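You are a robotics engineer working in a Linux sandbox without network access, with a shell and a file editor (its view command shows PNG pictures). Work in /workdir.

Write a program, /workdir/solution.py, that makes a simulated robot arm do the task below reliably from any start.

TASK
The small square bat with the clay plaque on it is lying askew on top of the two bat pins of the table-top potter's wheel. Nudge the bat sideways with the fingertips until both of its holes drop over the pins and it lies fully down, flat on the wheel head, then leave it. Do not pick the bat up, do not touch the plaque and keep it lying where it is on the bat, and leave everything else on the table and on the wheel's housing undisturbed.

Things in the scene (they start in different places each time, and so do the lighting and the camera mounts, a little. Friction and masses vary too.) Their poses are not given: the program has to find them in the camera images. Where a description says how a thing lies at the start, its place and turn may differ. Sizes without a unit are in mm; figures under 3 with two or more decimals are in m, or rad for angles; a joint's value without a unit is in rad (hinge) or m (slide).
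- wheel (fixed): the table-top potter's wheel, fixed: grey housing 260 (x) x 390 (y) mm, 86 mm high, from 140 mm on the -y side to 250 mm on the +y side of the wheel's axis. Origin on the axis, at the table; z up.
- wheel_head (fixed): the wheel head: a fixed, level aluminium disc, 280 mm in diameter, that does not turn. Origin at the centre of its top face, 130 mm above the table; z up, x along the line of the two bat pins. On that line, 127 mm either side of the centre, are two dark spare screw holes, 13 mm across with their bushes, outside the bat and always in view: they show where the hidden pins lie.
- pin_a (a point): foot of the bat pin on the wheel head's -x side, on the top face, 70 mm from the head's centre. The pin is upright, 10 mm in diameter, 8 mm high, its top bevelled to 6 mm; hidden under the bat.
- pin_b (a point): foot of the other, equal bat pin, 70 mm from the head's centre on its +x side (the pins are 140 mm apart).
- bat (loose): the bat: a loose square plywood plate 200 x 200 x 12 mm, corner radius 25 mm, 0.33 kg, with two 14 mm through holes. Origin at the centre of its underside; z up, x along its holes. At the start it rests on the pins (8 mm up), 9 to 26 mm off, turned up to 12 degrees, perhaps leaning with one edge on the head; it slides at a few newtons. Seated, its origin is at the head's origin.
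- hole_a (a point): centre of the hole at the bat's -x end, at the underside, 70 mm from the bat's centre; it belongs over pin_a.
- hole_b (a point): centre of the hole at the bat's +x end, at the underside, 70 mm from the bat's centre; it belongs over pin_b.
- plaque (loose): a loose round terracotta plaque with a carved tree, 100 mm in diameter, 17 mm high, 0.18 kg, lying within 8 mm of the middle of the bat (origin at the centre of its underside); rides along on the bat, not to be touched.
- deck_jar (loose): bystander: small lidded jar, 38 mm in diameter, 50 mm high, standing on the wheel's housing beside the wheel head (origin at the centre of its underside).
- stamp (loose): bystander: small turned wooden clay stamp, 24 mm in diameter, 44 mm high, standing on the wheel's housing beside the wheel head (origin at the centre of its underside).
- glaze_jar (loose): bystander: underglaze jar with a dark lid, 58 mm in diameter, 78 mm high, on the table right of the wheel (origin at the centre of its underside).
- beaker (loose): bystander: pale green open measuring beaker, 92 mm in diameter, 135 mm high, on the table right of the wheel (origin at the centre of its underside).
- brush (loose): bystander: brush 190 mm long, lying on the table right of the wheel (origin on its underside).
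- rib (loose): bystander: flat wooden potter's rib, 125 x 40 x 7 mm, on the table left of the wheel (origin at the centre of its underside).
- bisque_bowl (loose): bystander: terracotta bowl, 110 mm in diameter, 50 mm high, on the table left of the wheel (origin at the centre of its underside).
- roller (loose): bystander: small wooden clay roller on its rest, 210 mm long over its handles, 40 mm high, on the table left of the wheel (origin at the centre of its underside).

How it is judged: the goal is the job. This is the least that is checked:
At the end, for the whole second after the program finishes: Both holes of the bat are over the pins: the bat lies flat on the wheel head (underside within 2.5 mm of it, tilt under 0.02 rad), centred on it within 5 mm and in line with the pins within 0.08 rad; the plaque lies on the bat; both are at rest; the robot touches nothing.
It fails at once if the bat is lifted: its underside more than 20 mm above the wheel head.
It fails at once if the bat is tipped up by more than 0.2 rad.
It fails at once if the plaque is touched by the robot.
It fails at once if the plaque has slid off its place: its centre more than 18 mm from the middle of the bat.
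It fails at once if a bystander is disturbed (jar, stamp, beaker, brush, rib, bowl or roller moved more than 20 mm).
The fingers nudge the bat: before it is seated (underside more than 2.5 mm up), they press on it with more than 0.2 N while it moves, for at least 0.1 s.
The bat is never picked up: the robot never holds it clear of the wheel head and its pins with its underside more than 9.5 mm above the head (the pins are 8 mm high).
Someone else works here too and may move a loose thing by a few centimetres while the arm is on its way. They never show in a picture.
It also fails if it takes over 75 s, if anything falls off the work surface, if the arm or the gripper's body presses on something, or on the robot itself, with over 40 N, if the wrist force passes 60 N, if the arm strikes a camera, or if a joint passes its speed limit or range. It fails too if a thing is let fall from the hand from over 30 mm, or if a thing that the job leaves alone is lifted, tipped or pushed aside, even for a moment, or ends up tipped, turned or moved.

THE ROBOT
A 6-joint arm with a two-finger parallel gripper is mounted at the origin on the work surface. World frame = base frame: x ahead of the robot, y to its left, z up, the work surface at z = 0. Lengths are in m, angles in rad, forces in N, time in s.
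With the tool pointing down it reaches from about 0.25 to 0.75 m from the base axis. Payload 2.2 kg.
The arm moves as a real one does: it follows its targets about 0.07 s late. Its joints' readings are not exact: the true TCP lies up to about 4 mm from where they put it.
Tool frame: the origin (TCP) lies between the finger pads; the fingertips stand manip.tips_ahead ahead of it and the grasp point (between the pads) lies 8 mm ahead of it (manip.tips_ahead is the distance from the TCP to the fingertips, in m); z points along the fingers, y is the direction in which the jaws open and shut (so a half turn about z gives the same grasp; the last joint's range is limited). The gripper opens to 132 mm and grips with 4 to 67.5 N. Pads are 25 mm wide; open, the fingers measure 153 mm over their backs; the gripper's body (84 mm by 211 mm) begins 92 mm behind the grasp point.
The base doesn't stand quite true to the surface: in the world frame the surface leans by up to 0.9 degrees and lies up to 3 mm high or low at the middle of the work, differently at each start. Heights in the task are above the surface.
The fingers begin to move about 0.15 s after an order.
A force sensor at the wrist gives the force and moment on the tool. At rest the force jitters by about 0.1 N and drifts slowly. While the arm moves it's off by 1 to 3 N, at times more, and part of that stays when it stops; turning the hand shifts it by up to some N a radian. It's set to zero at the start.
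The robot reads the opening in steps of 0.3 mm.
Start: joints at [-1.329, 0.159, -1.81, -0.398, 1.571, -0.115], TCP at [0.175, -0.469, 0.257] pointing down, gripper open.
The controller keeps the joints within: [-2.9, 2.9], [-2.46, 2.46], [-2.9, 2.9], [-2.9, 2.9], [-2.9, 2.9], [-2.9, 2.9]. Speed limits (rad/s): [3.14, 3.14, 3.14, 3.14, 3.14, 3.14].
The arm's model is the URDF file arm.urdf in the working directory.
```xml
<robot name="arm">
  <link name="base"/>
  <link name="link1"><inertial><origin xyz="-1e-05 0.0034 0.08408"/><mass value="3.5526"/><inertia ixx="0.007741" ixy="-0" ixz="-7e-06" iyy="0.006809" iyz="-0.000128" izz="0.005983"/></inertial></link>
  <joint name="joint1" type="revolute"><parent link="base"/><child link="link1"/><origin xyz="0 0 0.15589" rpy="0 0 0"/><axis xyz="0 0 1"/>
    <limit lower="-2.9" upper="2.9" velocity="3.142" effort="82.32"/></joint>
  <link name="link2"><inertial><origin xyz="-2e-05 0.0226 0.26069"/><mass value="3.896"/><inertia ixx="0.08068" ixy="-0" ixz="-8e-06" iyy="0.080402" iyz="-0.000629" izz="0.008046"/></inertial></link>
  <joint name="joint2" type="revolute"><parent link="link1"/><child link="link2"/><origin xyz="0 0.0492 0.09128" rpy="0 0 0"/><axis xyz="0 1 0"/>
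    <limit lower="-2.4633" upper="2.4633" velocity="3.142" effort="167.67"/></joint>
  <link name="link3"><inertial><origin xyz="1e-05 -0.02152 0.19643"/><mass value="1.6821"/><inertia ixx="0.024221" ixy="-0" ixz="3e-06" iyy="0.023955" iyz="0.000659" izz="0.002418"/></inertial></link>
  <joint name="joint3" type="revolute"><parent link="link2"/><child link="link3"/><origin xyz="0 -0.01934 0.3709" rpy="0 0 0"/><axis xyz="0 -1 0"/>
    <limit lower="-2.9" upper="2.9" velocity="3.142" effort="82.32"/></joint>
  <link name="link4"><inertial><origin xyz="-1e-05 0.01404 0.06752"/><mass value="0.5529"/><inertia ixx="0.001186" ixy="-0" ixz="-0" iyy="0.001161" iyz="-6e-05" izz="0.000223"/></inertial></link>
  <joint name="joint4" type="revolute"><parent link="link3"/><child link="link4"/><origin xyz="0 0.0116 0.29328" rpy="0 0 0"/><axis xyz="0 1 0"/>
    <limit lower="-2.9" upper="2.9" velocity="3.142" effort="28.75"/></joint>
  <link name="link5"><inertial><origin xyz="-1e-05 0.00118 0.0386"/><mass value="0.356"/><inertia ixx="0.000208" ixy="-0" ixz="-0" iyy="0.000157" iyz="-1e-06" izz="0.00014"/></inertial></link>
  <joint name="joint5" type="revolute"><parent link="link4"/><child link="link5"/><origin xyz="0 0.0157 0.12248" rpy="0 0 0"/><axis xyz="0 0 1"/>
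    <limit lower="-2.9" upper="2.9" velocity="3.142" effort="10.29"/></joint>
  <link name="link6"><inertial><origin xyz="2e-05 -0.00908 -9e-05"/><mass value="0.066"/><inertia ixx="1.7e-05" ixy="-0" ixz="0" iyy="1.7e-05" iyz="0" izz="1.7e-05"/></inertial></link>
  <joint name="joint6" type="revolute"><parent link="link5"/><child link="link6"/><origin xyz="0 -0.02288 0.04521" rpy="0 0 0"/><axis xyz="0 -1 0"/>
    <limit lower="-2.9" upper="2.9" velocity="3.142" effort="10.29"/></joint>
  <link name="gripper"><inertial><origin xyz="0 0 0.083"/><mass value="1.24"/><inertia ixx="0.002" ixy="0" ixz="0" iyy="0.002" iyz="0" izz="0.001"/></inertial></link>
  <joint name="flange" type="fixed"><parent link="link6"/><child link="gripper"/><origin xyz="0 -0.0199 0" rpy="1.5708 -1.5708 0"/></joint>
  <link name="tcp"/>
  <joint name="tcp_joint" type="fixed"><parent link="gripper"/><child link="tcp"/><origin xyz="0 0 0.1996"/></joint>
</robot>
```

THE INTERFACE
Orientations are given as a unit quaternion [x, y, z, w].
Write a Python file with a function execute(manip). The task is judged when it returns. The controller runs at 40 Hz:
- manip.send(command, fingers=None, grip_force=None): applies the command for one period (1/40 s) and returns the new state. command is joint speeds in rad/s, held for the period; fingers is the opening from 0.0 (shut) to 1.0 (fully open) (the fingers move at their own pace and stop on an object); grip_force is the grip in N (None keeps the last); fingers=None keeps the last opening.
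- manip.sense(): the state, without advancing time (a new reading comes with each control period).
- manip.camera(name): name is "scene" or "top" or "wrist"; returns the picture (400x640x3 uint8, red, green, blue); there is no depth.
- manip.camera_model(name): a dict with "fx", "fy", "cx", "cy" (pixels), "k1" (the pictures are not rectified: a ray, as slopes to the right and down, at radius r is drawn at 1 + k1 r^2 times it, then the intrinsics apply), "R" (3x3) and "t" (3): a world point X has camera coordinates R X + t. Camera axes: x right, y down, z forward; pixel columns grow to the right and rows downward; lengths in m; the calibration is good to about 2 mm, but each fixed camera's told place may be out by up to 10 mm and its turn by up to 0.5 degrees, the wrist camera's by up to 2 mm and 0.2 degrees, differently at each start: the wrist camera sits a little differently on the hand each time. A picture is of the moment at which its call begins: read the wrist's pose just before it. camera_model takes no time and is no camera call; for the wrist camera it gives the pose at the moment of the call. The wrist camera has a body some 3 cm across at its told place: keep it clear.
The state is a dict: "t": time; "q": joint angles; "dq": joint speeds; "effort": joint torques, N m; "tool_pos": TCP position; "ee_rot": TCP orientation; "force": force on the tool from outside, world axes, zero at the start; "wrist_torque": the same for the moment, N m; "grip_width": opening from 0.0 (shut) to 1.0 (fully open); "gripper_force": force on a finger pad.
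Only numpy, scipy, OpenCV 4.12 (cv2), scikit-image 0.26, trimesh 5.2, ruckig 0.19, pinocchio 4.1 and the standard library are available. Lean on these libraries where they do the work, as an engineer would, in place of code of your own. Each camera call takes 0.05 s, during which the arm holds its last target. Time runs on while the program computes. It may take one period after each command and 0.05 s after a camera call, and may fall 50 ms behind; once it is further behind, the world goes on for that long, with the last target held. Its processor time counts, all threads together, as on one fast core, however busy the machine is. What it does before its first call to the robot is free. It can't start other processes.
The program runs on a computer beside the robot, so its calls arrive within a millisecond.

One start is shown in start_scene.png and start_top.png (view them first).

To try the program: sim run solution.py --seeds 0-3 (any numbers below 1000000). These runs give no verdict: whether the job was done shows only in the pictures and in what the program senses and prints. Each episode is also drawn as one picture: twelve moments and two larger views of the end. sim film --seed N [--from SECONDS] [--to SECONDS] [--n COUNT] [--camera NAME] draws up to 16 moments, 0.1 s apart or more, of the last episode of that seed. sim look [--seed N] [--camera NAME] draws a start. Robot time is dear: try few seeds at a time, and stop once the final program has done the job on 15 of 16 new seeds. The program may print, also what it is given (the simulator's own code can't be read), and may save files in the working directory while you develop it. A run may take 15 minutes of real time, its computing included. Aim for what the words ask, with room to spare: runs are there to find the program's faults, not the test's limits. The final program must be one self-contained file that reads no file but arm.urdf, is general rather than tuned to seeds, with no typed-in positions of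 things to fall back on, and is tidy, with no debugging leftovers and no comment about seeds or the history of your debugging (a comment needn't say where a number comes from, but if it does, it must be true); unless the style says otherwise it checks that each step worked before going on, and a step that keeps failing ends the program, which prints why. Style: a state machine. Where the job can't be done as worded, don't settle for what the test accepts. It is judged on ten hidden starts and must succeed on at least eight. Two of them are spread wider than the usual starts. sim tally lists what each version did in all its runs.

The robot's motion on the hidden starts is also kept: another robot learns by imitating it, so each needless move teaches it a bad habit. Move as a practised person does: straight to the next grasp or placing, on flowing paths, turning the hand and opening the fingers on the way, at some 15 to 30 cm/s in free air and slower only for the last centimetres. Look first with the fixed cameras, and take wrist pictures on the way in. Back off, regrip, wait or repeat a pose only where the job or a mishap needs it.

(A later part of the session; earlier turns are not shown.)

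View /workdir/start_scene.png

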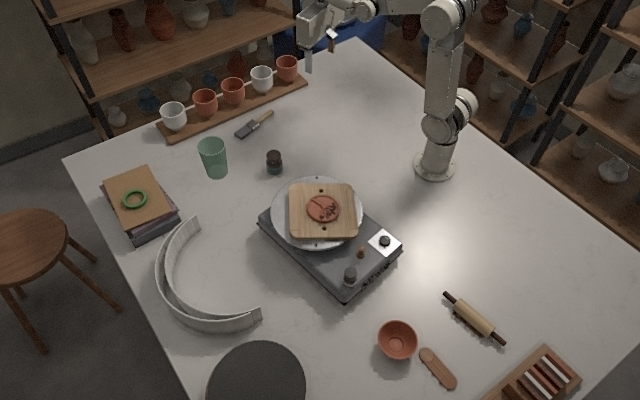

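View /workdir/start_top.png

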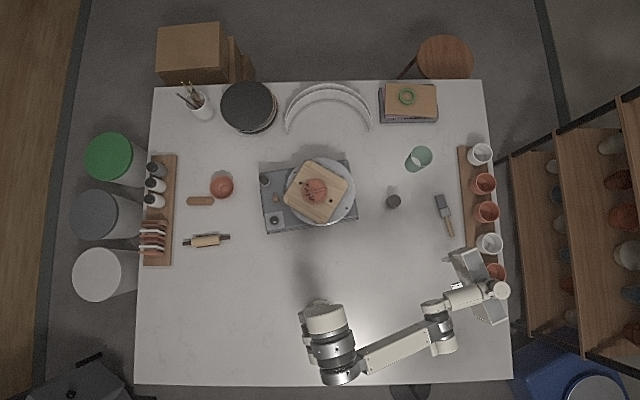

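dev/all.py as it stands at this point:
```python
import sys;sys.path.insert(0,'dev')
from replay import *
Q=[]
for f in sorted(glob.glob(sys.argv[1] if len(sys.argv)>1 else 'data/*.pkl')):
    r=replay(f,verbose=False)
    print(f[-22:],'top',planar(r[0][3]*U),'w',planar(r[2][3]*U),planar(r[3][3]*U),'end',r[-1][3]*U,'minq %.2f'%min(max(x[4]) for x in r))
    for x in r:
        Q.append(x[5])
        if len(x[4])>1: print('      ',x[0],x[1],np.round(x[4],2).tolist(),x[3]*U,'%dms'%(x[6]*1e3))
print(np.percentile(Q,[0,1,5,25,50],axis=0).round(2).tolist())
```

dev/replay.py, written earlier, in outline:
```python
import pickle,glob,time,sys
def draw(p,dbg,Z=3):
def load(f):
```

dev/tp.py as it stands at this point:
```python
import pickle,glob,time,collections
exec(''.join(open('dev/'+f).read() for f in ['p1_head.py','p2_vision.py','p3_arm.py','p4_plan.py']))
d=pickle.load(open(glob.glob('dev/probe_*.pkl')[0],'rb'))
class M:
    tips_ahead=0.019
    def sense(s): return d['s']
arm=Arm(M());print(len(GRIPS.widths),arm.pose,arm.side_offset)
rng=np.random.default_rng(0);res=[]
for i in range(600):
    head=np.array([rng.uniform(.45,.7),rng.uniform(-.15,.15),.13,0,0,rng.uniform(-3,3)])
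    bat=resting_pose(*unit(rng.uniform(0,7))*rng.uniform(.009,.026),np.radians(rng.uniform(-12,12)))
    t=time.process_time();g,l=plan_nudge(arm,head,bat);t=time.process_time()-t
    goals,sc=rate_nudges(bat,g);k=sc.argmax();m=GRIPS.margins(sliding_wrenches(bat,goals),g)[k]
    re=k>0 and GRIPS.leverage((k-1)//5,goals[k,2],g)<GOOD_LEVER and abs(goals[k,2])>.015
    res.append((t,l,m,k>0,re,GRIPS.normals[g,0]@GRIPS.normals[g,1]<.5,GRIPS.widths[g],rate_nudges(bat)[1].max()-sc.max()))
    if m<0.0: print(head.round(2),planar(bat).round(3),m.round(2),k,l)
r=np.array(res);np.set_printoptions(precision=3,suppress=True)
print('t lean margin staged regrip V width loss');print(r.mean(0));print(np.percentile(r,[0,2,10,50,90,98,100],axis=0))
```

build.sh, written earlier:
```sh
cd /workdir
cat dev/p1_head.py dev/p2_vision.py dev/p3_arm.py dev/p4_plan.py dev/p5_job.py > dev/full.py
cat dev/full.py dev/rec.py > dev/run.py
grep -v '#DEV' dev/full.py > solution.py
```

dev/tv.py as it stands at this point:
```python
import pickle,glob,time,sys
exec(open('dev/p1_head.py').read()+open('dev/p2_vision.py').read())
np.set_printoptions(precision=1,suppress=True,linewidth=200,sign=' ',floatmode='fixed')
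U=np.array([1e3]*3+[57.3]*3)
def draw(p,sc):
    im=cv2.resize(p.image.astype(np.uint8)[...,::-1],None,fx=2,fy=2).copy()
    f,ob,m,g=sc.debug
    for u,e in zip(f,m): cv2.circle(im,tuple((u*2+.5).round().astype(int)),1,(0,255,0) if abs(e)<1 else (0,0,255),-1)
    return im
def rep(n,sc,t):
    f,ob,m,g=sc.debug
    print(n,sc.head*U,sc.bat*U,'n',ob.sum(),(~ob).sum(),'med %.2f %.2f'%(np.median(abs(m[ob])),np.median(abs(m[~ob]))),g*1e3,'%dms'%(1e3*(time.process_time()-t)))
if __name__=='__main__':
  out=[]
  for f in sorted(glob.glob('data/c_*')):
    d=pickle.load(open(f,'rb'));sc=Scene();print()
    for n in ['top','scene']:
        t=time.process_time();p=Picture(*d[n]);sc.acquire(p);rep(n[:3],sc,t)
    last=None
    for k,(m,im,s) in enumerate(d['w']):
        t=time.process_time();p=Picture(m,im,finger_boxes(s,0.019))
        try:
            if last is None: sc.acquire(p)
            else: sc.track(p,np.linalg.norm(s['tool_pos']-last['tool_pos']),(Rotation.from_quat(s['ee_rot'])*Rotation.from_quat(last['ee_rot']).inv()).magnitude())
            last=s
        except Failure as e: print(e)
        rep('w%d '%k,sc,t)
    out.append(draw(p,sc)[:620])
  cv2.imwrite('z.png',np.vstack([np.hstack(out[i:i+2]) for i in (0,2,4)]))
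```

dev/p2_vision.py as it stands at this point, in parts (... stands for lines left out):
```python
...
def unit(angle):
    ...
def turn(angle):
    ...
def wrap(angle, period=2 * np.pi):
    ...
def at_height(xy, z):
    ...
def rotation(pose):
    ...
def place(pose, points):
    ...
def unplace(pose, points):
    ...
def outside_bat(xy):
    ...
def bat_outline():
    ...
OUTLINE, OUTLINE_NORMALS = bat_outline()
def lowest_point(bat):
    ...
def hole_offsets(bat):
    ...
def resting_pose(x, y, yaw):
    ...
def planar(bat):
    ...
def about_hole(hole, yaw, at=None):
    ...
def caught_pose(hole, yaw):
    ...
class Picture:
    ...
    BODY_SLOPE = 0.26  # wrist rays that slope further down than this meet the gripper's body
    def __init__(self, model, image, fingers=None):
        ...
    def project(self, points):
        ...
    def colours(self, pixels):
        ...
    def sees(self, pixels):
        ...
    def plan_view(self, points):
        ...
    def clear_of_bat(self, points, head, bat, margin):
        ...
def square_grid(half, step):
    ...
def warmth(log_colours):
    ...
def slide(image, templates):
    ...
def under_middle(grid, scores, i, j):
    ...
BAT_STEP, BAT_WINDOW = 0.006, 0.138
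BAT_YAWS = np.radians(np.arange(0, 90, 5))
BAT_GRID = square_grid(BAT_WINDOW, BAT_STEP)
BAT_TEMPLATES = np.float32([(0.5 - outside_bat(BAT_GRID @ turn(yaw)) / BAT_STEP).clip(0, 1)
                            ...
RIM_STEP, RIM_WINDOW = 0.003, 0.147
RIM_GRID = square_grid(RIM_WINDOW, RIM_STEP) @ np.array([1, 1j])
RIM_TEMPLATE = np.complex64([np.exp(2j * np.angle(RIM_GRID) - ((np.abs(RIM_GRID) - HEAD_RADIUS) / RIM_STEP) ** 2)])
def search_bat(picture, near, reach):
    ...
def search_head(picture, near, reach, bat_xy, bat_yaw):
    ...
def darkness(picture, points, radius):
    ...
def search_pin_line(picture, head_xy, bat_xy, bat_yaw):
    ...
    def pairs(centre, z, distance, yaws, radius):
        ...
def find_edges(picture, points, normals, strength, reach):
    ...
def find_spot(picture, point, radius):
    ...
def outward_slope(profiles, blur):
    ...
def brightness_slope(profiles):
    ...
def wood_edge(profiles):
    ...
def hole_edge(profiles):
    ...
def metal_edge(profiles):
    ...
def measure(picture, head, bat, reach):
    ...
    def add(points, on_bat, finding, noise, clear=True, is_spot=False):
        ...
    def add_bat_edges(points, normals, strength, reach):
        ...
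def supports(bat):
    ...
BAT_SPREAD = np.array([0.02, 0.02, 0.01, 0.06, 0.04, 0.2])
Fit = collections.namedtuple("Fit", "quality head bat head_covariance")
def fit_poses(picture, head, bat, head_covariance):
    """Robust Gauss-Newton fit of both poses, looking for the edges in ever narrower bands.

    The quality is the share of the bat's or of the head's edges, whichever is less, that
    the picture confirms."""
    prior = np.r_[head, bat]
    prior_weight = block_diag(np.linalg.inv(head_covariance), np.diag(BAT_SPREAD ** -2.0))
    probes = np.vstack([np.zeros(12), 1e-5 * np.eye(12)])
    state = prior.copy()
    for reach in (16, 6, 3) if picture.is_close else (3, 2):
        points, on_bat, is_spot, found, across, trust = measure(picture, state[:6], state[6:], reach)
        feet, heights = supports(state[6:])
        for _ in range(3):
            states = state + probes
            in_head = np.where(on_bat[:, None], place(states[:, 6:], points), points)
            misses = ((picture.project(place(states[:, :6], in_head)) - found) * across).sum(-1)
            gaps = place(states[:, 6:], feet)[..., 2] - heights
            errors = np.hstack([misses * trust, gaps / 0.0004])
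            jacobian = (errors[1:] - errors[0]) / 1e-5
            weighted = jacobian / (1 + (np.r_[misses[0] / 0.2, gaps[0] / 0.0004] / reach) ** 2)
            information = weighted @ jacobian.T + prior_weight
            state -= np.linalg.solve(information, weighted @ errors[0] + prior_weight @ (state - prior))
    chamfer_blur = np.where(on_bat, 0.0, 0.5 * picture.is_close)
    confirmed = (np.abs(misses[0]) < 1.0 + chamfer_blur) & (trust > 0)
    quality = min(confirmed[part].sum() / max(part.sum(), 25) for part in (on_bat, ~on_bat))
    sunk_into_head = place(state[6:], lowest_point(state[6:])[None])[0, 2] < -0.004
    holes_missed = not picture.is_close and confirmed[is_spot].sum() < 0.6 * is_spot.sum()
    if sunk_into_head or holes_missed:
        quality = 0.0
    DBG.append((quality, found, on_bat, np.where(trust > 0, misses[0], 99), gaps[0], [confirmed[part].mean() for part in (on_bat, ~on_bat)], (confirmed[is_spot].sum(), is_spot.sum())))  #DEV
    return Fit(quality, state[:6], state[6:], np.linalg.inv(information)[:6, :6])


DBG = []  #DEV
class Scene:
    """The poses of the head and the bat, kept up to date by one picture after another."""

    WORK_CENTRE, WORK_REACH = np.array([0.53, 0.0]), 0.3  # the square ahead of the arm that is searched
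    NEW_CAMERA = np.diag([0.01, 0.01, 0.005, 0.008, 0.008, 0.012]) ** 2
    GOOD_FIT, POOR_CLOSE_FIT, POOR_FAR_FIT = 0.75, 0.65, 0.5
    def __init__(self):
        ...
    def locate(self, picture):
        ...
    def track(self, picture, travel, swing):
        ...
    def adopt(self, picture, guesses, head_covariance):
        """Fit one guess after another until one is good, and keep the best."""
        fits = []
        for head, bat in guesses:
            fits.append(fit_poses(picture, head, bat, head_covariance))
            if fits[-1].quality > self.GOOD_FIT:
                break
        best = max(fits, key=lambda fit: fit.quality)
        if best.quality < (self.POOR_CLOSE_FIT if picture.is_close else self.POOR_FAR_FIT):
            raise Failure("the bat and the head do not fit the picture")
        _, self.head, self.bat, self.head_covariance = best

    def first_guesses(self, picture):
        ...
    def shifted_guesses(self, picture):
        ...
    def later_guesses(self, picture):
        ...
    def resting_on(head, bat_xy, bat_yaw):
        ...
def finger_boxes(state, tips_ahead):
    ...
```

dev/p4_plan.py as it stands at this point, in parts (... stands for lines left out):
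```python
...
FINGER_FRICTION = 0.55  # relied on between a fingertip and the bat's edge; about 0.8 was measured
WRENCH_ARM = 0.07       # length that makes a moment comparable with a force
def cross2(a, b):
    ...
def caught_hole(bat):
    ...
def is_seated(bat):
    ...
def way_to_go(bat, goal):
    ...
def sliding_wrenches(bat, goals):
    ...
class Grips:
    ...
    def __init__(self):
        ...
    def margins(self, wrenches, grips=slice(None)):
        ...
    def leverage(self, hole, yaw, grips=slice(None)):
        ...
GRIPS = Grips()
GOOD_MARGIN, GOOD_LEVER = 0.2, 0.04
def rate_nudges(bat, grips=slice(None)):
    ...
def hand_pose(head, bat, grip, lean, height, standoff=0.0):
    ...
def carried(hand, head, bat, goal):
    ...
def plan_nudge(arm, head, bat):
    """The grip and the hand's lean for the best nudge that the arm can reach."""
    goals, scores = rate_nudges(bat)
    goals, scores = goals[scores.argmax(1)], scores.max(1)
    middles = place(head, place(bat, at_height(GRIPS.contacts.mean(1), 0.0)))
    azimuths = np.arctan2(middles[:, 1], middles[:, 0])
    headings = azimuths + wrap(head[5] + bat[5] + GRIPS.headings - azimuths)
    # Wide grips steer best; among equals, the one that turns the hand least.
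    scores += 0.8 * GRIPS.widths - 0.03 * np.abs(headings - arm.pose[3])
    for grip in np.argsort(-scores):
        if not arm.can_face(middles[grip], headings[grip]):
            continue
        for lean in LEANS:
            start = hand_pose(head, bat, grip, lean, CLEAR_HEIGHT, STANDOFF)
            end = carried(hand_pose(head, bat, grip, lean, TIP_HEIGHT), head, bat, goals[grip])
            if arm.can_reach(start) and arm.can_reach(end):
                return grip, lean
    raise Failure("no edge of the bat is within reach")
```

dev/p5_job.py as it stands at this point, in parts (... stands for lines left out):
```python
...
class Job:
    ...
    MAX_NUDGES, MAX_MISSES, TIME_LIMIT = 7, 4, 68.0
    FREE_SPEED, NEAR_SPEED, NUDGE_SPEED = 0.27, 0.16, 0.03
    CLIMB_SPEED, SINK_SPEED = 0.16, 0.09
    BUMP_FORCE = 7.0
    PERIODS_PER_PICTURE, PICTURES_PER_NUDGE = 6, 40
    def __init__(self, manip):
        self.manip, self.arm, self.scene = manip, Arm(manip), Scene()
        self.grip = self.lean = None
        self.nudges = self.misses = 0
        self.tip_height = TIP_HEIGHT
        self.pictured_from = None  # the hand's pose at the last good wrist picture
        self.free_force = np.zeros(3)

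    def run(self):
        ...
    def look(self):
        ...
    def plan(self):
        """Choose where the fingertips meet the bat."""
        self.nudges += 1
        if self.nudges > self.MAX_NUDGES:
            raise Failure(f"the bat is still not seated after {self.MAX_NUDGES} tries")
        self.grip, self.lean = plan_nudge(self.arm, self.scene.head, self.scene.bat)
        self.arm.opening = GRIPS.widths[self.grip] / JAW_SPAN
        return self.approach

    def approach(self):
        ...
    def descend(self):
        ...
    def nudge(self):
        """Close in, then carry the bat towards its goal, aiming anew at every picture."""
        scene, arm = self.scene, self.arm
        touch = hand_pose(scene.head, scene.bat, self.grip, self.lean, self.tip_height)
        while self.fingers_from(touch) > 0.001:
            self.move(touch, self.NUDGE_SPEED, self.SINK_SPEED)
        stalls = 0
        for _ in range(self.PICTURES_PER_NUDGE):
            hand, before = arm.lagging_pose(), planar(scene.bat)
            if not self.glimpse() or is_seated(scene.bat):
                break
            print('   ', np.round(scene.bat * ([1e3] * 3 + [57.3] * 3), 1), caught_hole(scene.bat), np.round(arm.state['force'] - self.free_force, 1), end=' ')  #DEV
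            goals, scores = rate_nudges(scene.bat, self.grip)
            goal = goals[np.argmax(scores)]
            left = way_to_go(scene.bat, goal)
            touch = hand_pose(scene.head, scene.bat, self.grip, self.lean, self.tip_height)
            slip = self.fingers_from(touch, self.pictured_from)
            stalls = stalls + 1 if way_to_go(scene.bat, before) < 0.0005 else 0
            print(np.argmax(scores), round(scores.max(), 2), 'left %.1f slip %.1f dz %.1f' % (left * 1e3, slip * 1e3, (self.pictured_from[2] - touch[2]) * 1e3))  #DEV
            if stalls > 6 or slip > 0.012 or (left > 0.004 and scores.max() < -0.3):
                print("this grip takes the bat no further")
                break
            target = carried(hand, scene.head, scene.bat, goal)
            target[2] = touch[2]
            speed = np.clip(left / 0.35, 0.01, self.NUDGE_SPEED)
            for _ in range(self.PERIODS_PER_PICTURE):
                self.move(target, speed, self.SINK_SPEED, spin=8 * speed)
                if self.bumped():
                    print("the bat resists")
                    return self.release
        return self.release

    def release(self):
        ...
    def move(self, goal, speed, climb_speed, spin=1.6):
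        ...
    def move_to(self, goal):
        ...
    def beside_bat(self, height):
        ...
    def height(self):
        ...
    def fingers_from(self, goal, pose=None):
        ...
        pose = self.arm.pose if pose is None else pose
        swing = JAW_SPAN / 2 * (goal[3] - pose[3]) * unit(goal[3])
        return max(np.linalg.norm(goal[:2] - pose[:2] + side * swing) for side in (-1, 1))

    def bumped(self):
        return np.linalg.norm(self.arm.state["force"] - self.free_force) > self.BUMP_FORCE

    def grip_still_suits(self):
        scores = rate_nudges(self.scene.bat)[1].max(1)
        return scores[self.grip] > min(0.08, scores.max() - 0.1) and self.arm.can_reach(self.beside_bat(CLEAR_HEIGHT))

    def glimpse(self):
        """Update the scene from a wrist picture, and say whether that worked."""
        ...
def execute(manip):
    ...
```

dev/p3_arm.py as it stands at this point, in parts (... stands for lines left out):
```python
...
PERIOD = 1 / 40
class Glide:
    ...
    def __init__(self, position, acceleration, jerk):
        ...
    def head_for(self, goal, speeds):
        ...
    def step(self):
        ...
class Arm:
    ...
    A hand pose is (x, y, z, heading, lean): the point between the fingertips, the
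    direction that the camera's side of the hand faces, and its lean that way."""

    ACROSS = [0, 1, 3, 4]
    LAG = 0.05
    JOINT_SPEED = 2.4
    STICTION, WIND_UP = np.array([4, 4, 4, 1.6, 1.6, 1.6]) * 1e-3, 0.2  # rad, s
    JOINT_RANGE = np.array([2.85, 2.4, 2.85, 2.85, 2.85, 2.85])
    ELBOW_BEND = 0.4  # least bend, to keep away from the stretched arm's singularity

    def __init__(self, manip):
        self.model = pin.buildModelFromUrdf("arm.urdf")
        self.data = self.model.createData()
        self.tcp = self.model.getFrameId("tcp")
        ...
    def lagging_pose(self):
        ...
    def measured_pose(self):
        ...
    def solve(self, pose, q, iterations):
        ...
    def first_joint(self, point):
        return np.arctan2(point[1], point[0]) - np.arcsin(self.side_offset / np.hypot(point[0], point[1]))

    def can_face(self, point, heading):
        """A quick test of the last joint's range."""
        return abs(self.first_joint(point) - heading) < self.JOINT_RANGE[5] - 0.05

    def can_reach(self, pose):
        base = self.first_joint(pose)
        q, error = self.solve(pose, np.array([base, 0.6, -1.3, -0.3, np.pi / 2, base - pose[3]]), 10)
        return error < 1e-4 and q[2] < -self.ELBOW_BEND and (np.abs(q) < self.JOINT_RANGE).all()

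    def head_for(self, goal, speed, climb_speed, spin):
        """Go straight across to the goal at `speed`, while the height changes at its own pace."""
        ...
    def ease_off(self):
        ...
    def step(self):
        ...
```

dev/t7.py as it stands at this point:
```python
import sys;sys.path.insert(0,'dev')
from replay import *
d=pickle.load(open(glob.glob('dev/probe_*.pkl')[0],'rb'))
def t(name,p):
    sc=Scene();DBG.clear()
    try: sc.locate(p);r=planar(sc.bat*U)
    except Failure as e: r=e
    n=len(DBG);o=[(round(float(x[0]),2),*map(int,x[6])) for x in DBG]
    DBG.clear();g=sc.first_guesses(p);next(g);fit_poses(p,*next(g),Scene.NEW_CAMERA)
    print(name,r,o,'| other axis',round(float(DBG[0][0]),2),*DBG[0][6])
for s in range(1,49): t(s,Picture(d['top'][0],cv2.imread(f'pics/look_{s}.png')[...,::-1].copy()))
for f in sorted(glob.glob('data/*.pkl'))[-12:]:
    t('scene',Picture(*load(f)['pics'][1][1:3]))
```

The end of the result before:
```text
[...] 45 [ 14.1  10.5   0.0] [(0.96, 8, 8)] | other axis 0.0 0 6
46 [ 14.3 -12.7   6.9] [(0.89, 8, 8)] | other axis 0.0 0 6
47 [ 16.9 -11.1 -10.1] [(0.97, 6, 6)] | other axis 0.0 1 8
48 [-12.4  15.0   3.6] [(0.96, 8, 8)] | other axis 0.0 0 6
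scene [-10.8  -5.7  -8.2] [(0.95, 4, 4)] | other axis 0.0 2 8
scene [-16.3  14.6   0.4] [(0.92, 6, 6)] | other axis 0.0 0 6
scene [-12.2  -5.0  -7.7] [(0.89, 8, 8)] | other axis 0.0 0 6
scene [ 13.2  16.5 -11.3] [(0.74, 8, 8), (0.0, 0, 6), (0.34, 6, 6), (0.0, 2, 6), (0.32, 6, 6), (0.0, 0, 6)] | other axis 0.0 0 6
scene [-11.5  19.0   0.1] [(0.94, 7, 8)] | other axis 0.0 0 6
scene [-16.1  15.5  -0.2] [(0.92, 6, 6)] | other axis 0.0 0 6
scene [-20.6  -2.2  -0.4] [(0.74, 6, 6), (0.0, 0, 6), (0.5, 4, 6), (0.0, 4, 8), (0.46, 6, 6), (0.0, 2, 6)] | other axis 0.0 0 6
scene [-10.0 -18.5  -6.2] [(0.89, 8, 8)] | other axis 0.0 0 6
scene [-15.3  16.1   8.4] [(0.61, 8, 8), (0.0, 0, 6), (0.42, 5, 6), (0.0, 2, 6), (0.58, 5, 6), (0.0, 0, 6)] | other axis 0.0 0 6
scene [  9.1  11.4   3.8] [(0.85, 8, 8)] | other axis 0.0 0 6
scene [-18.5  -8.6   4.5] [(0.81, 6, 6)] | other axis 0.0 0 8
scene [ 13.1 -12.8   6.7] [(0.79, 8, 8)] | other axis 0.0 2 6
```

```bash
cd /workdir; python3 - <<'E'
s=open('dev/p2_vision.py').read()
a=s.index("    sunk_into_head =");b=s.index("    DBG.append")
s=s[:a]+'''    if not picture.is_close:  # from afar, only the holes tell which way the pins lie
        quality *= min(1.0, confirmed[is_spot].sum() / max(0.75 * is_spot.sum(), 4)) ** 2
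    elif place(state[6:], lowest_point(state[6:])[None])[0, 2] < -0.004:  # sunk into the head
        quality = 0.0
'''+s[b:]
a=s.index('        """Fit one guess after');b=s.index("        if best.quality <")
s=s[:a]+'''        """Fit one guess after another until one is good; a later guess must be clearly better."""
        best = None
        for head, bat in guesses:
            fit = fit_poses(picture, head, bat, head_covariance)
            if best is None or fit.quality > best.quality + 0.08:
                best = fit
            if best.quality > self.GOOD_FIT:
                break
'''+s[b:]
s=s.replace("GOOD_FIT, POOR_CLOSE_FIT, POOR_FAR_FIT = 0.75, 0.65, 0.5","GOOD_FIT, POOR_CLOSE_FIT, POOR_FAR_FIT = 0.73, 0.64, 0.5")
open('dev/p2_vision.py','w').write(s)
E
sh dev/build.sh; export OMP_NUM_THREADS=1; python3 dev/t7.py | grep -E "^(29|42|7|4|30) |scene"; python3 dev/all.py | grep -v minq; sim run dev/run.py --seeds 17,21,22,42,48
```

```text
4 [-16.1  -6.1   2.6] [(0.85, 6, 8)] | other axis 0.0 0 6
7 [16.1 -1.8 -4.9] [(0.89, 8, 8)] | other axis 0.65 4 6
29 [-13.7  -3.8   3.3] [(0.96, 8, 8)] | other axis 0.0 0 6
30 [-18.7   5.5   9.1] [(0.85, 7, 8)] | other axis 0.2 3 8
42 [-12.6   3.0   8.6] [(0.64, 8, 8), (0.0, 0, 8), (0.51, 4, 6), (0.0, 0, 6), (0.35, 4, 6), (0.08, 2, 6)] | other axis 0.0 0 8
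scene [-10.8  -5.7  -8.2] [(0.95, 4, 4)] | other axis 0.09 2 8
scene [-16.3  14.6   0.4] [(0.92, 6, 6)] | other axis 0.0 0 6
scene [-12.2  -5.0  -7.7] [(0.89, 8, 8)] | other axis 0.0 0 6
scene [ 13.2  16.5 -11.3] [(0.74, 8, 8)] | other axis 0.0 0 6
scene [-11.5  19.0   0.1] [(0.94, 7, 8)] | other axis 0.0 0 6
scene [-16.1  15.5  -0.2] [(0.92, 6, 6)] | other axis 0.0 0 6
scene [-20.6  -2.2  -0.4] [(0.74, 6, 6)] | other axis 0.0 0 6
scene [-10.0 -18.5  -6.2] [(0.89, 8, 8)] | other axis 0.0 0 6
scene [-15.3  16.1   8.4] [(0.61, 8, 8), (0.0, 0, 6), (0.42, 5, 6), (0.1, 2, 6), (0.58, 5, 6), (0.0, 0, 6)] | other axis 0.0 0 6
scene [  9.1  11.4   3.8] [(0.85, 8, 8)] | other axis 0.0 0 6
scene [-18.5  -8.6   4.5] [(0.81, 6, 6)] | other axis 0.0 0 8
scene [ 13.1 -12.8   6.7] [(0.79, 8, 8)] | other axis 0.16 2 6
       1 scene [0.61, 0.61, 0.61, 0.45] [-15.9  16.6   7.0  -3.7  -0.1   9.0] 105ms
       1 scene [0.61, 0.61, 0.61, 0.45] [-15.7  16.6   7.0  -3.7  -0.1   8.7] 212ms
       11 wrist [0.0, 0.8] [ 1.0 -0.2  0.7 -0.0 -0.2 -0.2] 47ms
[[0.61, 0.8], [0.74, 0.8], [0.86, 0.84], [0.93, 0.94], [0.95, 0.96]]
seed 17: ran (8.02 s, 0.15 s of it while the program computed)
  peaks (forces smoothed over 0.04 s; joint_speed as a share of its limit): {'wrist_N': 3.12, 'joint_speed': 0.4}
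  printed:
     0.00 s  look
          pic 1 quality 0.63 0.64 0.26 0.16
     0.00 s  plan
     0.00 s  approach
     2.77 s  descend
     4.00 s  nudge
        [ 15.8 -17.7   7.    3.9  -0.    2.5] None [ 0.2 -0.2 -0.1] 0 0.2 left 26.1 slip 2.9 dz -0.9
        [ 15.6 -17.4   7.1   3.7  -0.1   2. ] None [ 0.7 -2.  -0.4] 0 0.2 left 25.3 slip 1.8 dz 0.4
        [ 15.2 -15.3   7.1   3.7  -0.1   0.4] None [ 2.  -1.2 -1.4] 0 0.16 left 22.0 slip 3.1 dz 0.6
        [ 11.7 -12.2   7.3   3.7  -0.2   0.3] None [ 2.7 -0.3 -0.7] 0 0.16 left 17.2 slip 3.3 dz 1.1
        [ 8.2 -9.2  7.4  3.8 -0.1  0.3] None [ 1.6 -0.3 -0.4] 0 0.17 left 12.7 slip 3.3 dz 1.1
        [ 5.1 -6.2  7.6  3.8 -0.1  0.2] None [ 1.6 -0.4 -1.1] 0 0.18 left 8.2 slip 3.4 dz 1.1
        [ 1.2 -2.2  5.3  3.5 -0.3  0.1] None [ 0.6 -0.2  0.2] 0 0.2 left 2.6 slip 3.6 dz 1.5
          pic 11 quality 0.74
     5.70 s  release
        [-1.3 -1.1  0.2  0.7 -0.1  1. ]
        [-1.3 -0.9  0.3  0.8 -0.3  0.8]
    the bat is seated on both pins
    data/r_1799219290_899.pkl
seed 21: ran (7.47 s, 0.12 s of it while the program computed)
  peaks (forces smoothed over 0.04 s; joint_speed as a share of its limit): {'wrist_N': 3.0, 'joint_speed': 0.24}
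  printed:
     0.00 s  look
     0.00 s  plan
     0.00 s  approach
     2.52 s  descend
     3.73 s  nudge
        [-17.7  -6.1   7.7   4.    0.1   4.3] None [-1.  -0.3  0.4] 0 0.2 left 20.9 slip 2.5 dz 0.3
        [-15.7  -5.5   7.7   3.8   0.1   4.2] None [-0.5 -1.9 -1.1] 0 0.2 left 18.7 slip 1.4 dz 0.7
        [-14.1  -3.8   7.9   3.8   0.1   3.3] None [-1.3 -1.7  1.1] 0 0.2 left 16.0 slip 1.3 dz 1.0
        [-10.2  -2.1   7.9   3.6   0.    2.6] None [-1.4 -1.9  0.8] 0 0.2 left 11.4 slip 1.4 dz 1.3
        [-6.2 -1.2  8.2  3.4 -0.   1.7] None [-1.4 -1.8  1.5] 0 0.2 left 7.0 slip 1.4 dz 1.4
        [ 1.  -1.   1.7  1.8  0.   0. ] 1 [-0.2  0.   0.5] 0 0.2 left 1.0 slip 6.3 dz 1.4
     5.15 s  release
        [ 1.3  0.4  0.9 -0.2 -0.1  0. ]
        [ 1.1  0.6  1.5 -0.4 -0.3  0.1]
    the bat is seated on both pins
    data/r_1799219283_866.pkl
seed 22: ran (8.21 s, 0.11 s of it while the program computed)
  peaks (forces smoothed over 0.04 s; joint_speed as a share of its limit): {'wrist_N': 3.09, 'joint_speed': 0.21}
  printed:
     0.00 s  look
     0.00 s  plan
     0.00 s  approach
     2.23 s  descend
     3.45 s  nudge
        [  9.2   1.5   8.2   4.6  -0.1 -10.2] None [-0.7  0.  -0.5] 1 0.17 left 17.3 slip 2.1 dz 1.2
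        [ 8.5  0.1  8.   4.5 -0.1 -9.6] None [-0.9  0.4 -0.7] 1 0.17 left 15.1 slip 1.7 dz 0.9
        [ 8.1  0.4  8.1  4.1 -0.1 -9.1] None [-0.6  0.4  0.5] 1 0.17 left 14.5 slip 2.1 dz 0.9
        [ 5.6  0.6  8.   4.  -0.1 -7.6] None [-1.   0.2  0.2] 1 0.17 left 11.6 slip 2.1 dz 1.1
        [ 3.1  0.4  8.   3.9 -0.1 -6.1] None [-1.3  0.6 -0. ] 2 0.16 left 8.6 slip 2.1 dz 0.9
        [ 1.1 -0.4  7.8  4.  -0.2 -4.5] None [-2.2 -0.   0.4] 3 0.16 left 5.3 slip 2.2 dz 0.7
        [ 0.6 -3.6  4.4  0.2 -3.1 -1.9] 0 [-0.9 -0.2 -0.2] 0 0.17 left 6.0 slip 1.5 dz 0.9
          pic 11 quality 0.73
        [ 0.5 -3.6  4.4  0.3 -3.1 -1.9] 0 [-1.3 -0.  -0.6] 0 0.17 left 6.0 slip 0.8 dz 0.8
          pic 12 quality 0.71 0.71 0.71 0.71 0.51
        [ 0.4 -3.5  4.5  0.3 -3.1 -1.8] 0 [-0.5  0.6 -0.1] 0 0.17 left 5.7 slip 2.7 dz 0.5
        [ 0.1 -3.   4.3  0.3 -3.  -1.4] 0 [-0.7  0.7 -0.2] 0 0.17 left 4.8 slip 5.0 dz 0.8
     5.86 s  release
        [-1.  -0.2 -0.1  0.4 -0.5  0.3]
        [-0.5  0.2  0.5  0.1 -0.5  0.3]
    the bat is seated on both pins
    data/r_1799219287_912.pkl
seed 42: ran (8.97 s)
  peaks (forces smoothed over 0.04 s; joint_speed as a share of its limit): {'wrist_N': 3.38, 'joint_speed': 0.29}
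  printed:
     0.00 s  look
     0.00 s  plan
     0.00 s  approach
     2.95 s  descend
     4.12 s  nudge
        [10.  -2.3  8.3 -3.8 -0.   9.9] None [ 1.  -0.  -0.3] 1 0.17 left 18.1 slip 4.8 dz -0.4
        [ 9.7 -2.2  8.3 -3.8 -0.   9.9] None [ 0.3  0.9 -0.4] 1 0.17 left 17.8 slip 1.0 dz 0.3
        [ 6.6 -2.6  8.2 -3.8 -0.   8.5] None [ 0.7  0.7 -0. ] 1 0.17 left 14.9 slip 0.8 dz 2.7
        [ 3.7 -1.5  8.1 -3.3  0.   7. ] None [0.8 0.7 0.2] 2 0.16 left 10.9 slip 1.1 dz 2.0
        [ 1.8  0.6  7.9 -3.  -0.   5. ] None [1.5 0.6 0.4] 3 0.16 left 5.9 slip 1.2 dz 1.3
          pic 9 quality 0.63 0.93
        [ 0.5  3.7  4.8  0.6 -2.8  2.6] 0 [1.6 0.5 0. ] 0 0.05 left 6.9 slip 1.8 dz 1.0
        [ 0.1  4.   4.8  0.6 -2.9  2.4] 0 [0.7 0.4 0. ] 0 0.05 left 6.9 slip 1.7 dz 1.0
        [ 0.1  3.9  4.8  0.7 -3.   2.4] 0 [ 0.5 -0.8  0.8] 0 0.05 left 6.9 slip 3.0 dz 1.0
        [-0.5  3.2  4.8  0.7 -2.9  1.8] 0 [ 0.1 -0.3  0.2] 0 0.05 left 5.4 slip 4.7 dz 0.9
        [-0.9  2.7  4.7  0.7 -2.8  1.5] 0 [ 0.1 -0.3  0.7] 0 0.05 left 4.5 slip 6.9 dz 0.9
        [-1.4  0.9  2.9  0.6 -2.   0.3] 0 [ 0.3 -0.6  0.7] 0 0.05 left 1.3 slip 5.8 dz 1.0
     6.62 s  release
        [-1.5 -0.6  0.2  0.5 -0.4 -0.5]
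        [-1.1 -0.6  0.3  0.7 -0.3 -0.5]
    the bat is seated on both pins
    data/r_1799219289_4104.pkl
seed 48: ran (14.15 s)
  peaks (forces smoothed over 0.04 s; joint_speed as a share of its limit): {'wrist_N': 3.22, 'joint_speed': 0.53}
  printed:
     0.00 s  look
     0.00 s  plan
     0.00 s  approach
     2.67 s  descend
     3.92 s  nudge
        [ 16.  -10.    7.3   3.7   0.1  -9.5] None [-0.4  0.  -0.2] 0 0.09 left 26.3 slip 3.9 dz -0.2
        [ 15.2 -11.3   7.2   3.7   0.1  -9.2] None [ 0.4 -0.4 -0.9] 0 0.08 left 26.7 slip 2.4 dz 0.8
        [ 13.9 -11.5   7.2   3.7   0.   -8.6] None [ 0.4  1.2 -0.6] 0 0.03 left 25.6 slip 3.0 dz 1.3
        [ 11.6 -10.5   7.3   3.8   0.   -7.3] None [ 1.1 -0.8 -0. ] 0 -0.03 left 22.4 slip 3.2 dz 1.3
        [ 9.6 -8.9  7.4  3.9  0.  -5.8] None [ 0.6 -0.8  0.2] 0 -0.09 left 18.5 slip 3.5 dz 1.2
        [ 7.5 -7.5  7.4  4.   0.  -4.4] None [ 0.8 -0.4  1.1] 0 -0.19 left 14.9 slip 3.7 dz 1.2
        [ 5.3 -6.4  7.4  4.1 -0.  -3.1] None [ 0.5 -0.1 -0.1] 0 -0.34 left 11.5 slip 4.4 dz 1.1
    this grip takes the bat no further
     5.42 s  release
        [ 5.3 -6.4  7.4  4.1 -0.  -3.1]
        [ 3.  -6.   7.6  4.1 -0.  -1.8]
     6.45 s  plan
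     6.45 s  approach
     9.28 s  descend
    10.50 s  nudge
        [ 2.8 -6.4  7.3  4.  -0.3 -1.7] None [ 0.3 -0.2 -0.3] 0 0.2 left 8.9 slip 3.1 dz -0.3
        [ 0.9 -4.4  4.9 -0.6 -2.7 -2.9] 0 [0.3 0.3 0.8] 0 0.2 left 7.9 slip 6.4 dz 0.5
        [ 0.9 -4.3  4.7 -0.4 -2.9 -2.9] 0 [-0.  -0.3  0.5] 0 0.2 left 7.9 slip 8.5 dz 1.4
        [ 1.4 -3.3  4.8 -0.3 -3.  -2.3] 0 [ 0.5 -1.2  0.1] 0 0.2 left 6.1 slip 9.9 dz 2.2
        [ 0.8 -0.8  3.3 -0.3 -2.2 -0.9] 0 [0.1 0.1 0.1] 0 0.2 left 1.9 slip 9.7 dz 1.4
    11.80 s  release
        [-0.3  0.4  0.1 -0.2 -0.5 -0.1]
        [-0.2  0.5  0.3  0.  -0.3 -0.1]
    the bat is seated on both pins
    data/r_1799219313_1278.pkl
seed 17 drawn, picture: /workdir/pics/film_27_17.png
seed 21 drawn, picture: /workdir/pics/film_27_21.png
seed 22 drawn, picture: /workdir/pics/film_27_22.png
seed 42 drawn, picture: /workdir/pics/film_27_42.png
seed 48 drawn, picture: /workdir/pics/film_27_48.png
5 run
```

```bash
cd /workdir; python3 - <<'E'
s=open('dev/p4_plan.py').read()
s=s.replace("0.8 * GRIPS.widths - 0.03 *","0.8 * GRIPS.widths - 0.015 *")
open('dev/p4_plan.py','w').write(s)
s=open('dev/p5_job.py').read()
a=s.index("            if stalls > 6");b=s.index("            for _ in range(self.PERIODS_PER_PICTURE)")
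s=s[:a]+'''            if slip > 0.0035 and caught_hole(scene.bat) is not None:
                hand = touch  # the bat slid away from the fingers as it dropped: follow it
            target = carried(hand, scene.head, scene.bat, goal)
            target[2] = touch[2]
            if stalls > 6 or slip > 0.014 or (left > 0.004 and scores.max() < -0.3) or not arm.can_reach(target):
                print("this grip takes the bat no further")
                break
            speed = np.clip(max(left, self.fingers_from(target)) / 0.35, 0.01, self.NUDGE_SPEED)
'''+s[b:]
open('dev/p5_job.py','w').write(s)
s=open('dev/p3_arm.py').read()
s=s.replace("JOINT_RANGE = np.array([2.85, 2.4, 2.85, 2.85, 2.85, 2.85])","JOINT_RANGE = np.array([2.86, 2.4, 2.86, 2.86, 2.86, 2.86])")
open('dev/p3_arm.py','w').write(s)
E
sh dev/build.sh; cat > dev/kin.py <<'E'
import sys,io,contextlib;sys.path.insert(0,'dev')
from replay import *
d=pickle.load(open(glob.glob('dev/probe_*.pkl')[0],'rb'))
model=pin.buildModelFromUrdf('arm.urdf');data=model.createData();fid=model.getFrameId('tcp')
class M:
    tips_ahead=0.019
    def __init__(s): s.q=d['s']['q'].copy();s.t=0;s.vmax=0;s.qmax=0;s.el=-9
    def sense(s):
        pin.framesForwardKinematics(model,data,s.q);T=data.oMf[fid]
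        return dict(t=s.t,q=s.q.copy(),tool_pos=T.translation.copy(),ee_rot=Rotation.from_matrix(T.rotation).as_quat(),force=np.zeros(3),grip_width=1)
    def send(s,c,fingers=None):
        s.q=s.q+c/40;s.t+=1/40;s.vmax=max(s.vmax,abs(c).max());s.qmax=max(s.qmax,abs(s.q).max());s.el=max(s.el,s.q[2]);return s.sense()
class J(Job):
    def look(s):
        s.scene.head=s.H+np.r_[rng.normal(size=2)*.006,0,0,0,0];s.scene.bat=s.B;s.ref=None;s.clear=9;return s.plan
    def glimpse(s):
        s.scene.head=s.H;p=s.arm.pose;s.pictured_from=p
        if s.height()<.01:
            if s.ref is not None and not is_seated(s.B):
                c=place(s.H,s.B[None,:3])[0,:2];c=p[:2]+turn(p[3]-s.ref[3])@(c-s.ref[:2])
                s.B=resting_pose(*(c-s.H[:2])@turn(s.H[5]),s.B[5]+p[3]-s.ref[3])
                o=np.linalg.norm(hole_offsets(s.B)[:,:2],axis=1)
                if o.max()<.003: s.B=np.zeros(6)
                elif o.min()<.003: s.B=caught_pose(o.argmin(),s.B[5])
            s.ref=p
        else: s.ref=None
        s.scene.bat=s.B;return True
    def move(s,*a,**k):
        Job.move(s,*a,**k);p=s.arm.pose
        if s.ref is None and s.nudges==1 and not is_seated(s.B):
            f=np.array([[x,y] for x in(-.0125,.0125) for y in np.array([-1,1])*GRIPS.widths[s.grip]/2])@turn(p[3]).T+p[:2]
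            b=unplace(s.B,unplace(s.H,at_height(f,p[2])))
            if .012<s.height():
                s.clear=min(s.clear,np.maximum(outside_bat(b[:,:2]),b[:,2]-.012).min(),np.maximum(np.linalg.norm(b[:,:2],axis=1)-.058,b[:,2]-.029).min()-.01)
rng=np.random.default_rng(int(sys.argv[1]));R=[]
for i in range(250):
    m=M();j=J(m);j.H=np.array([rng.uniform(.42,.73),rng.uniform(-.2,.2),.13,0,0,rng.uniform(-3,3)])
    j.B=B=resting_pose(*unit(rng.uniform(0,7))*rng.uniform(.009,.028),np.radians(rng.uniform(-14,14)));o=io.StringIO()
    try:
        with contextlib.redirect_stdout(o): j.run()
    except Failure as e: print('FAIL',e,j.H*U,planar(B*U),j.lean,m.q,o.getvalue()[-60:])
    if j.nudges>1: print('multi',j.nudges,(j.H*U)[[0,1,5]],planar(B*U),'%.1f'%m.t)
    R.append((m.t,m.vmax,m.qmax,m.el,j.lean,j.nudges,j.clear*1e3))
np.set_printoptions(precision=2);print(np.percentile(R,[0,1,50,90,99,100],axis=0))
E
OMP_NUM_THREADS=1 python3 dev/kin.py 0 & OMP_NUM_THREADS=1 python3 dev/kin.py 1 > /tmp/k1; wait; cat /tmp/k1
```

```text
multi 2 [693.2   4.3 -53.5] [11.7  9.4 -8.9] 9.1
multi 2 [ 602.9   78.5 -125.0] [-13.1  18.4  11.2] 9.3
multi 2 [542.5 116.0 -12.0] [  7.8 -18.2  13.4] 8.9
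multi 2 [597.5 -65.6 117.0] [-24.0  -6.6  -9.4] 8.2
multi 2 [ 495.9 -108.5   43.9] [  8.7   9.7  11.6] 9.7
multi 3 [ 455.7  176.0  117.6] [-17.2   0.6 -13.1] 11.4
[[ 4.62  0.56  1.84 -1.81  0.00  1.00  3.96]
 [ 4.67  0.56  1.86 -1.81  0.00  1.00  4.00]
 [ 5.83  0.86  2.20 -1.65  0.00  1.00  4.79]
 [ 6.55  1.20  2.68 -0.85  0.00  1.00  4.96]
 [ 9.21  1.41  2.85 -0.54  0.15  2.00  6.07]
 [11.40  1.48  2.86 -0.47  0.30  3.00  6.59]]
multi 3 [464.6  86.9 -76.9] [ 5.8  8.0 -9.1] 10.9
FAIL the bat is still not seated after 7 tries [525.2 149.8 130.0   0.0   0.0 -27.9] [ 22.3  14.5   3.4] 0.0 [ 0.2  0.5 -1.3 -0.3  1.6  2.6] 7 s  approach
 3.17 s  plan
 3.17 s  approach
 3.17 s  plan

multi 8 [525.2 149.8 -27.9] [ 22.3  14.5   3.4] 3.2
FAIL the bat is still not seated after 7 tries [ 728.0  182.4  130.0    0.0    0.0 -143.1] [-13.5  18.2 -13.0] 0.3 [ 0.1  0.9 -0.8 -0.2  1.8  2.0] 2 s  approach
 3.62 s  plan
 3.62 s  approach
 3.62 s  plan

multi 8 [ 728.0  182.4 -143.1] [-13.5  18.2 -13.0] 3.6
multi 3 [462.6 -15.0 117.2] [-20.4  -0.8 -11.2] 11.3
multi 2 [ 535.8  100.1 -126.6] [-14.8   8.8  12.7] 9.4
FAIL the bat is still not seated after 7 tries [ 567.8 -167.6  130.0    0.0    0.0   26.1] [  9.2   5.5  13.2] 0.0 [-0.3  0.5 -1.3 -0.3  1.6  2.0] 2 s  approach
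 2.42 s  plan
 2.42 s  approach
 2.42 s  plan

multi 8 [ 567.8 -167.6   26.1] [  9.2   5.5  13.2] 2.4
multi 2 [ 664.1 -114.5 -136.3] [-14.8  18.2   7.2] 6.0
multi 2 [ 454.2 -147.5  -23.3] [ 11.0 -12.6  -9.9] 7.5
[[ 2.42  0.55  1.84 -1.81  0.00  1.00  4.01]
 [ 4.07  0.56  1.84 -1.81  0.00  1.00  4.04]
 [ 5.78  0.83  2.18 -1.60  0.00  1.00  4.79]
 [ 6.58  1.16  2.67 -0.78  0.00  1.00  4.99]
 [ 8.46  1.33  2.85 -0.55  0.23  5.55 48.01]
 [11.30  1.63  2.87 -0.50  0.30  8.00 53.00]]
```

```bash
cd /workdir; python3 - <<'E'
s=open('dev/p5_job.py').read()
a=s.index("    def grip_still_suits");b=s.index("    def glimpse")
s=s[:a]+'''    def grip_score(self):
        return rate_nudges(self.scene.bat, self.grip)[1].max()

    def grip_still_suits(self):
        """Whether the grip chosen from an earlier picture is still good, or no worse than it seemed."""
        return (self.grip_score() > min(0.08, self.planned_score - 0.08)
                and self.arm.can_reach(self.beside_bat(CLEAR_HEIGHT)))

'''+s[b:]
s=s.replace("        self.arm.opening = GRIPS","        self.planned_score = self.grip_score()\n        self.arm.opening = GRIPS")
s=s.replace("self.grip = self.lean = None","self.grip = self.lean = self.planned_score = None")
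open('dev/p5_job.py','w').write(s)
E
sh dev/build.sh; cat > dev/tp.py <<'E'
import sys;sys.path.insert(0,'dev')
from replay import *
d=pickle.load(open(glob.glob('dev/probe_*.pkl')[0],'rb'))
class M:
    tips_ahead=0.019
    def sense(s): return d['s']
arm=Arm(M());rng=np.random.default_rng(0)
for name,lo,hi,th in (('usual',.009,.026,12),('small',.001,.009,8),('big',.026,.045,18)):
  res=[]
  for i in range(1500):
    head=np.array([rng.uniform(.45,.72),rng.uniform(-.18,.18),.13,0,0,rng.uniform(-3,3)])
    bat=resting_pose(*unit(rng.uniform(0,7))*rng.uniform(lo,hi),np.radians(rng.uniform(-th,th)))
    t=time.process_time();g,l=plan_nudge(arm,head,bat);t=time.process_time()-t
    res.append((t,l,rate_nudges(bat,g)[1].max()))
  print(name,np.percentile(res,[0,.5,2,5,10,50,100],axis=0).T.round(2).tolist())
E
export OMP_NUM_THREADS=1; python3 dev/tp.py > /tmp/k0 & python3 dev/kin.py 1 > /tmp/k1 & python3 dev/kin.py 2 >/tmp/k2; wait; cat /tmp/k0 /tmp/k1 /tmp/k2
```

```text
usual [[0.0, 0.0, 0.0, 0.0, 0.0, 0.01, 0.04], [0.0, 0.0, 0.0, 0.0, 0.0, 0.0, 0.45], [-0.01, 0.04, 0.1, 0.13, 0.16, 0.2, 0.2]]
small [[0.0, 0.0, 0.0, 0.0, 0.0, 0.01, 0.02], [0.0, 0.0, 0.0, 0.0, 0.0, 0.0, 0.3], [-0.04, -0.01, 0.04, 0.12, 0.15, 0.19, 0.2]]
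big [[0.0, 0.0, 0.0, 0.0, 0.0, 0.0, 0.19], [0.0, 0.0, 0.0, 0.0, 0.0, 0.0, 0.45], [-0.01, 0.08, 0.13, 0.16, 0.2, 0.2, 0.2]]
multi 3 [464.6  86.9 -76.9] [ 5.8  8.0 -9.1] 10.9
multi 2 [ 728.0  182.4 -143.1] [-13.5  18.2 -13.0] 10.3
multi 3 [462.6 -15.0 117.2] [-20.4  -0.8 -11.2] 11.3
multi 2 [ 535.8  100.1 -126.6] [-14.8   8.8  12.7] 9.4
multi 2 [ 664.1 -114.5 -136.3] [-14.8  18.2   7.2] 6.0
multi 2 [ 454.2 -147.5  -23.3] [ 11.0 -12.6  -9.9] 7.5
[[ 4.52  0.55  1.84 -1.81  0.00  1.00  4.01]
 [ 4.65  0.56  1.84 -1.81  0.00  1.00  4.04]
 [ 5.78  0.83  2.18 -1.60  0.00  1.00  4.79]
 [ 6.58  1.17  2.69 -0.76  0.00  1.00  4.98]
 [ 9.83  1.38  2.85 -0.54  0.23  2.00  6.09]
 [11.30  1.63  2.87 -0.36  0.30  3.00 51.55]]
multi 2 [724.4 -21.7 -62.4] [15.4  5.5 -3.8] 6.0
multi 3 [ 611.5   58.4   62.6] [ 12.9 -22.3  11.8] 11.4
multi 2 [ 454.2   80.1   86.3] [  1.0  11.1  11.7] 9.6
multi 2 [ 719.0   38.2   98.2] [ 0.5 -9.3 -6.3] 6.3
multi 2 [ 544.3   62.4    7.3] [ 22.1 -16.8 -13.9] 9.7
multi 2 [ 494.5 -128.3   32.2] [ 12.7 -21.4  13.5] 9.7
multi 2 [494.3 -49.8 -76.2] [ 9.9 19.7 -3.4] 8.4
[[ 4.42  0.55  1.86 -1.81  0.00  1.00  3.98]
 [ 4.79  0.55  1.87 -1.81  0.00  1.00  4.04]
 [ 5.80  0.88  2.20 -1.60  0.00  1.00  4.78]
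 [ 6.63  1.19  2.73 -0.74  0.00  1.00  4.99]
 [ 9.64  1.41  2.83 -0.50  0.30  2.00  6.77]
 [11.38  1.50  2.85 -0.44  0.30  3.00 55.07]]
```

```bash
cd /workdir; python3 - <<'E'
s=open('dev/p4_plan.py').read()
s=s.replace('''    goals, scores = rate_nudges(bat)
    goals, scores = goals[scores.argmax(1)], scores.max(1)
''','''    scores = rate_nudges(bat)[1].max(1)
''')
s=s.replace("head, bat, goals[grip])","head, bat, np.zeros(3))")
s=s.replace("if arm.can_reach(start) and arm.can_reach(end):","if arm.can_reach(start, spare=0.03) and arm.can_reach(end, spare=0.05):")
open('dev/p4_plan.py','w').write(s)
s=open('dev/p3_arm.py').read()
s=s.replace("def can_reach(self, pose):\n","def can_reach(self, pose, spare=0.0):\n        \"\"\"Whether the arm reaches a pose with `spare` rad left in every joint.\"\"\"\n")
s=s.replace("q[2] < -self.ELBOW_BEND and (np.abs(q) < self.JOINT_RANGE).all()","q[2] < -self.ELBOW_BEND - 2 * spare and (np.abs(q) + spare < self.JOINT_RANGE).all()")
s=s.replace("self.JOINT_RANGE[5] - 0.05","self.JOINT_RANGE[5] - 0.03")
open('dev/p3_arm.py','w').write(s)
E
sh dev/build.sh; export OMP_NUM_THREADS=1; python3 dev/kin.py 1 > /tmp/k1 & python3 dev/kin.py 2 >/tmp/k2; wait; cat /tmp/k1 /tmp/k2
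cat dev/full.py > dev/stress.py; cat >> dev/stress.py <<'E'
LEANS=(0.3,0.45)
_look=Job.look
def look(self):
    r=_look(self); b=self.scene.bat; self.scene.bat=resting_pose(b[0]-0.02*np.sign(b[0]),b[1]+0.015,b[5]-0.1); return r
Job.look=look
E
cat dev/rec.py >> dev/stress.py; sim run dev/stress.py --seeds 41,44
```

```text
multi 2 [ 728.0  182.4 -143.1] [-13.5  18.2 -13.0] 10.3
multi 2 [ 664.1 -114.5 -136.3] [-14.8  18.2   7.2] 6.1
[[ 4.52  0.55  1.84 -1.81  0.00  1.00  4.01]
 [ 4.65  0.56  1.84 -1.81  0.00  1.00  4.04]
 [ 5.78  0.83  2.18 -1.61  0.00  1.00  4.79]
 [ 6.50  1.16  2.65 -0.81  0.00  1.00  5.00]
 [ 7.04  1.43  2.81 -0.55  0.38  1.00  7.23]
 [10.25  1.65  2.83 -0.50  0.45  2.00 53.21]]
multi 2 [ 454.2   80.1   86.3] [  1.0  11.1  11.7] 9.6
multi 2 [ 544.3   62.4    7.3] [ 22.1 -16.8 -13.9] 9.7
multi 2 [ 494.5 -128.3   32.2] [ 12.7 -21.4  13.5] 9.7
[[ 4.42  0.55  1.86 -1.81  0.00  1.00  3.98]
 [ 4.79  0.55  1.87 -1.81  0.00  1.00  4.04]
 [ 5.80  0.88  2.20 -1.60  0.00  1.00  4.78]
 [ 6.63  1.20  2.73 -0.76  0.00  1.00  5.00]
 [ 8.51  1.38  2.82 -0.50  0.30  1.51  6.92]
 [ 9.70  1.51  2.83 -0.44  0.45  2.00  7.64]]
seed 41: ran (9.5 s)
  peaks (forces smoothed over 0.04 s; joint_speed as a share of its limit): {'wrist_N': 3.16, 'joint_speed': 0.55}
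  printed:
     0.00 s  look
     0.00 s  plan
     0.00 s  approach
          pic 2 quality 0.23 0.97
     2.95 s  plan
     2.95 s  approach
     4.03 s  descend
     5.10 s  nudge
        [13.   4.7  7.8 -4.2  0.   8.4] None [-0.6 -0.6  0.6] 6 0.17 left 19.3 slip 3.2 dz 0.1
        [12.3  4.4  7.8 -4.2  0.   8.3] None [-0.3  1.   0.7] 6 0.17 left 18.6 slip 1.6 dz 0.5
        [ 9.9  2.9  7.9 -4.2 -0.   6.9] None [ 0.   0.3 -0.1] 6 0.17 left 14.8 slip 1.4 dz 1.2
        [ 6.4  1.   8.  -4.1  0.   5.7] None [0.2 1.  0.1] 7 0.14 left 10.0 slip 1.3 dz 1.5
        [ 3.5 -0.5  8.1 -3.9 -0.   4.5] None [-0.1  0.9  1. ] 7 0.13 left 6.0 slip 1.3 dz 1.8
        [ 0.  -2.7  5.9 -1.1  2.1  2.5] 1 [-0.4 -0.1  0.5] 0 0.2 left 5.8 slip 6.5 dz 1.5
        [-0.9 -3.3  5.3  0.1  2.6  2.3] 1 [ 0.2 -0.5  0.8] 0 0.2 left 6.2 slip 5.3 dz 1.9
        [-1.  -3.3  5.4  0.   2.7  2.3] 1 [-0.1 -0.2  0.1] 0 0.2 left 6.1 slip 2.8 dz 1.2
        [-2.1 -3.3  5.3  0.1  2.6  1.5] 1 [0.5 0.7 1.1] 0 0.2 left 5.3 slip 3.9 dz 1.1
     7.12 s  release
        [-1.5 -0.4  0.9  0.2  0.1 -0.3]
        [-1.3 -0.6  1.4  0.2  0.3 -0.6]
    the bat is seated on both pins
    data/r_1799219555_407.pkl
seed 44: ran (8.75 s)
  peaks (forces smoothed over 0.04 s; joint_speed as a share of its limit): {'wrist_N': 3.48, 'joint_speed': 0.56}
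  printed:
     0.00 s  look
     0.00 s  plan
     0.00 s  approach
          pic 2 quality 0.16 0.8
     2.45 s  plan
     2.45 s  approach
     4.10 s  descend
     5.12 s  nudge
        [-14.2  -5.7   8.2   0.8   0.1  -1.9] None [-0.1  0.8 -0.1] 5 0.17 left 14.6 slip 5.1 dz -0.5
        [-14.3  -5.9   8.1   0.9   0.1  -1.8] None [-0.3  0.3 -0.7] 5 0.17 left 14.8 slip 2.1 dz -0.5
        [-12.7  -5.6   8.2  -0.6   0.   -1.4] None [ 1.5  0.9 -0.1] 5 0.15 left 13.2 slip 0.5 dz 1.8
        [-8.3 -2.6  8.2 -0.8  0.  -1.2] None [ 1.7  0.6 -0.2] 2 0.18 left 8.8 slip 0.6 dz 1.7
        [-3.9 -1.4  8.5 -0.8 -0.1 -1.2] None [ 0.9 -0.5 -0.7] 2 0.18 left 4.3 slip 0.6 dz 1.8
     6.35 s  release
        [ 2.1 -0.9  0.9  0.4 -0.  -0.2]
        [ 2.2 -0.6  1.8  0.5 -0.1 -0.1]
    the bat is seated on both pins
    data/r_1799219555_632.pkl
seed 41 drawn, picture: /workdir/pics/film_29_41.png
seed 44 drawn, picture: /workdir/pics/film_29_44.png
2 run
```

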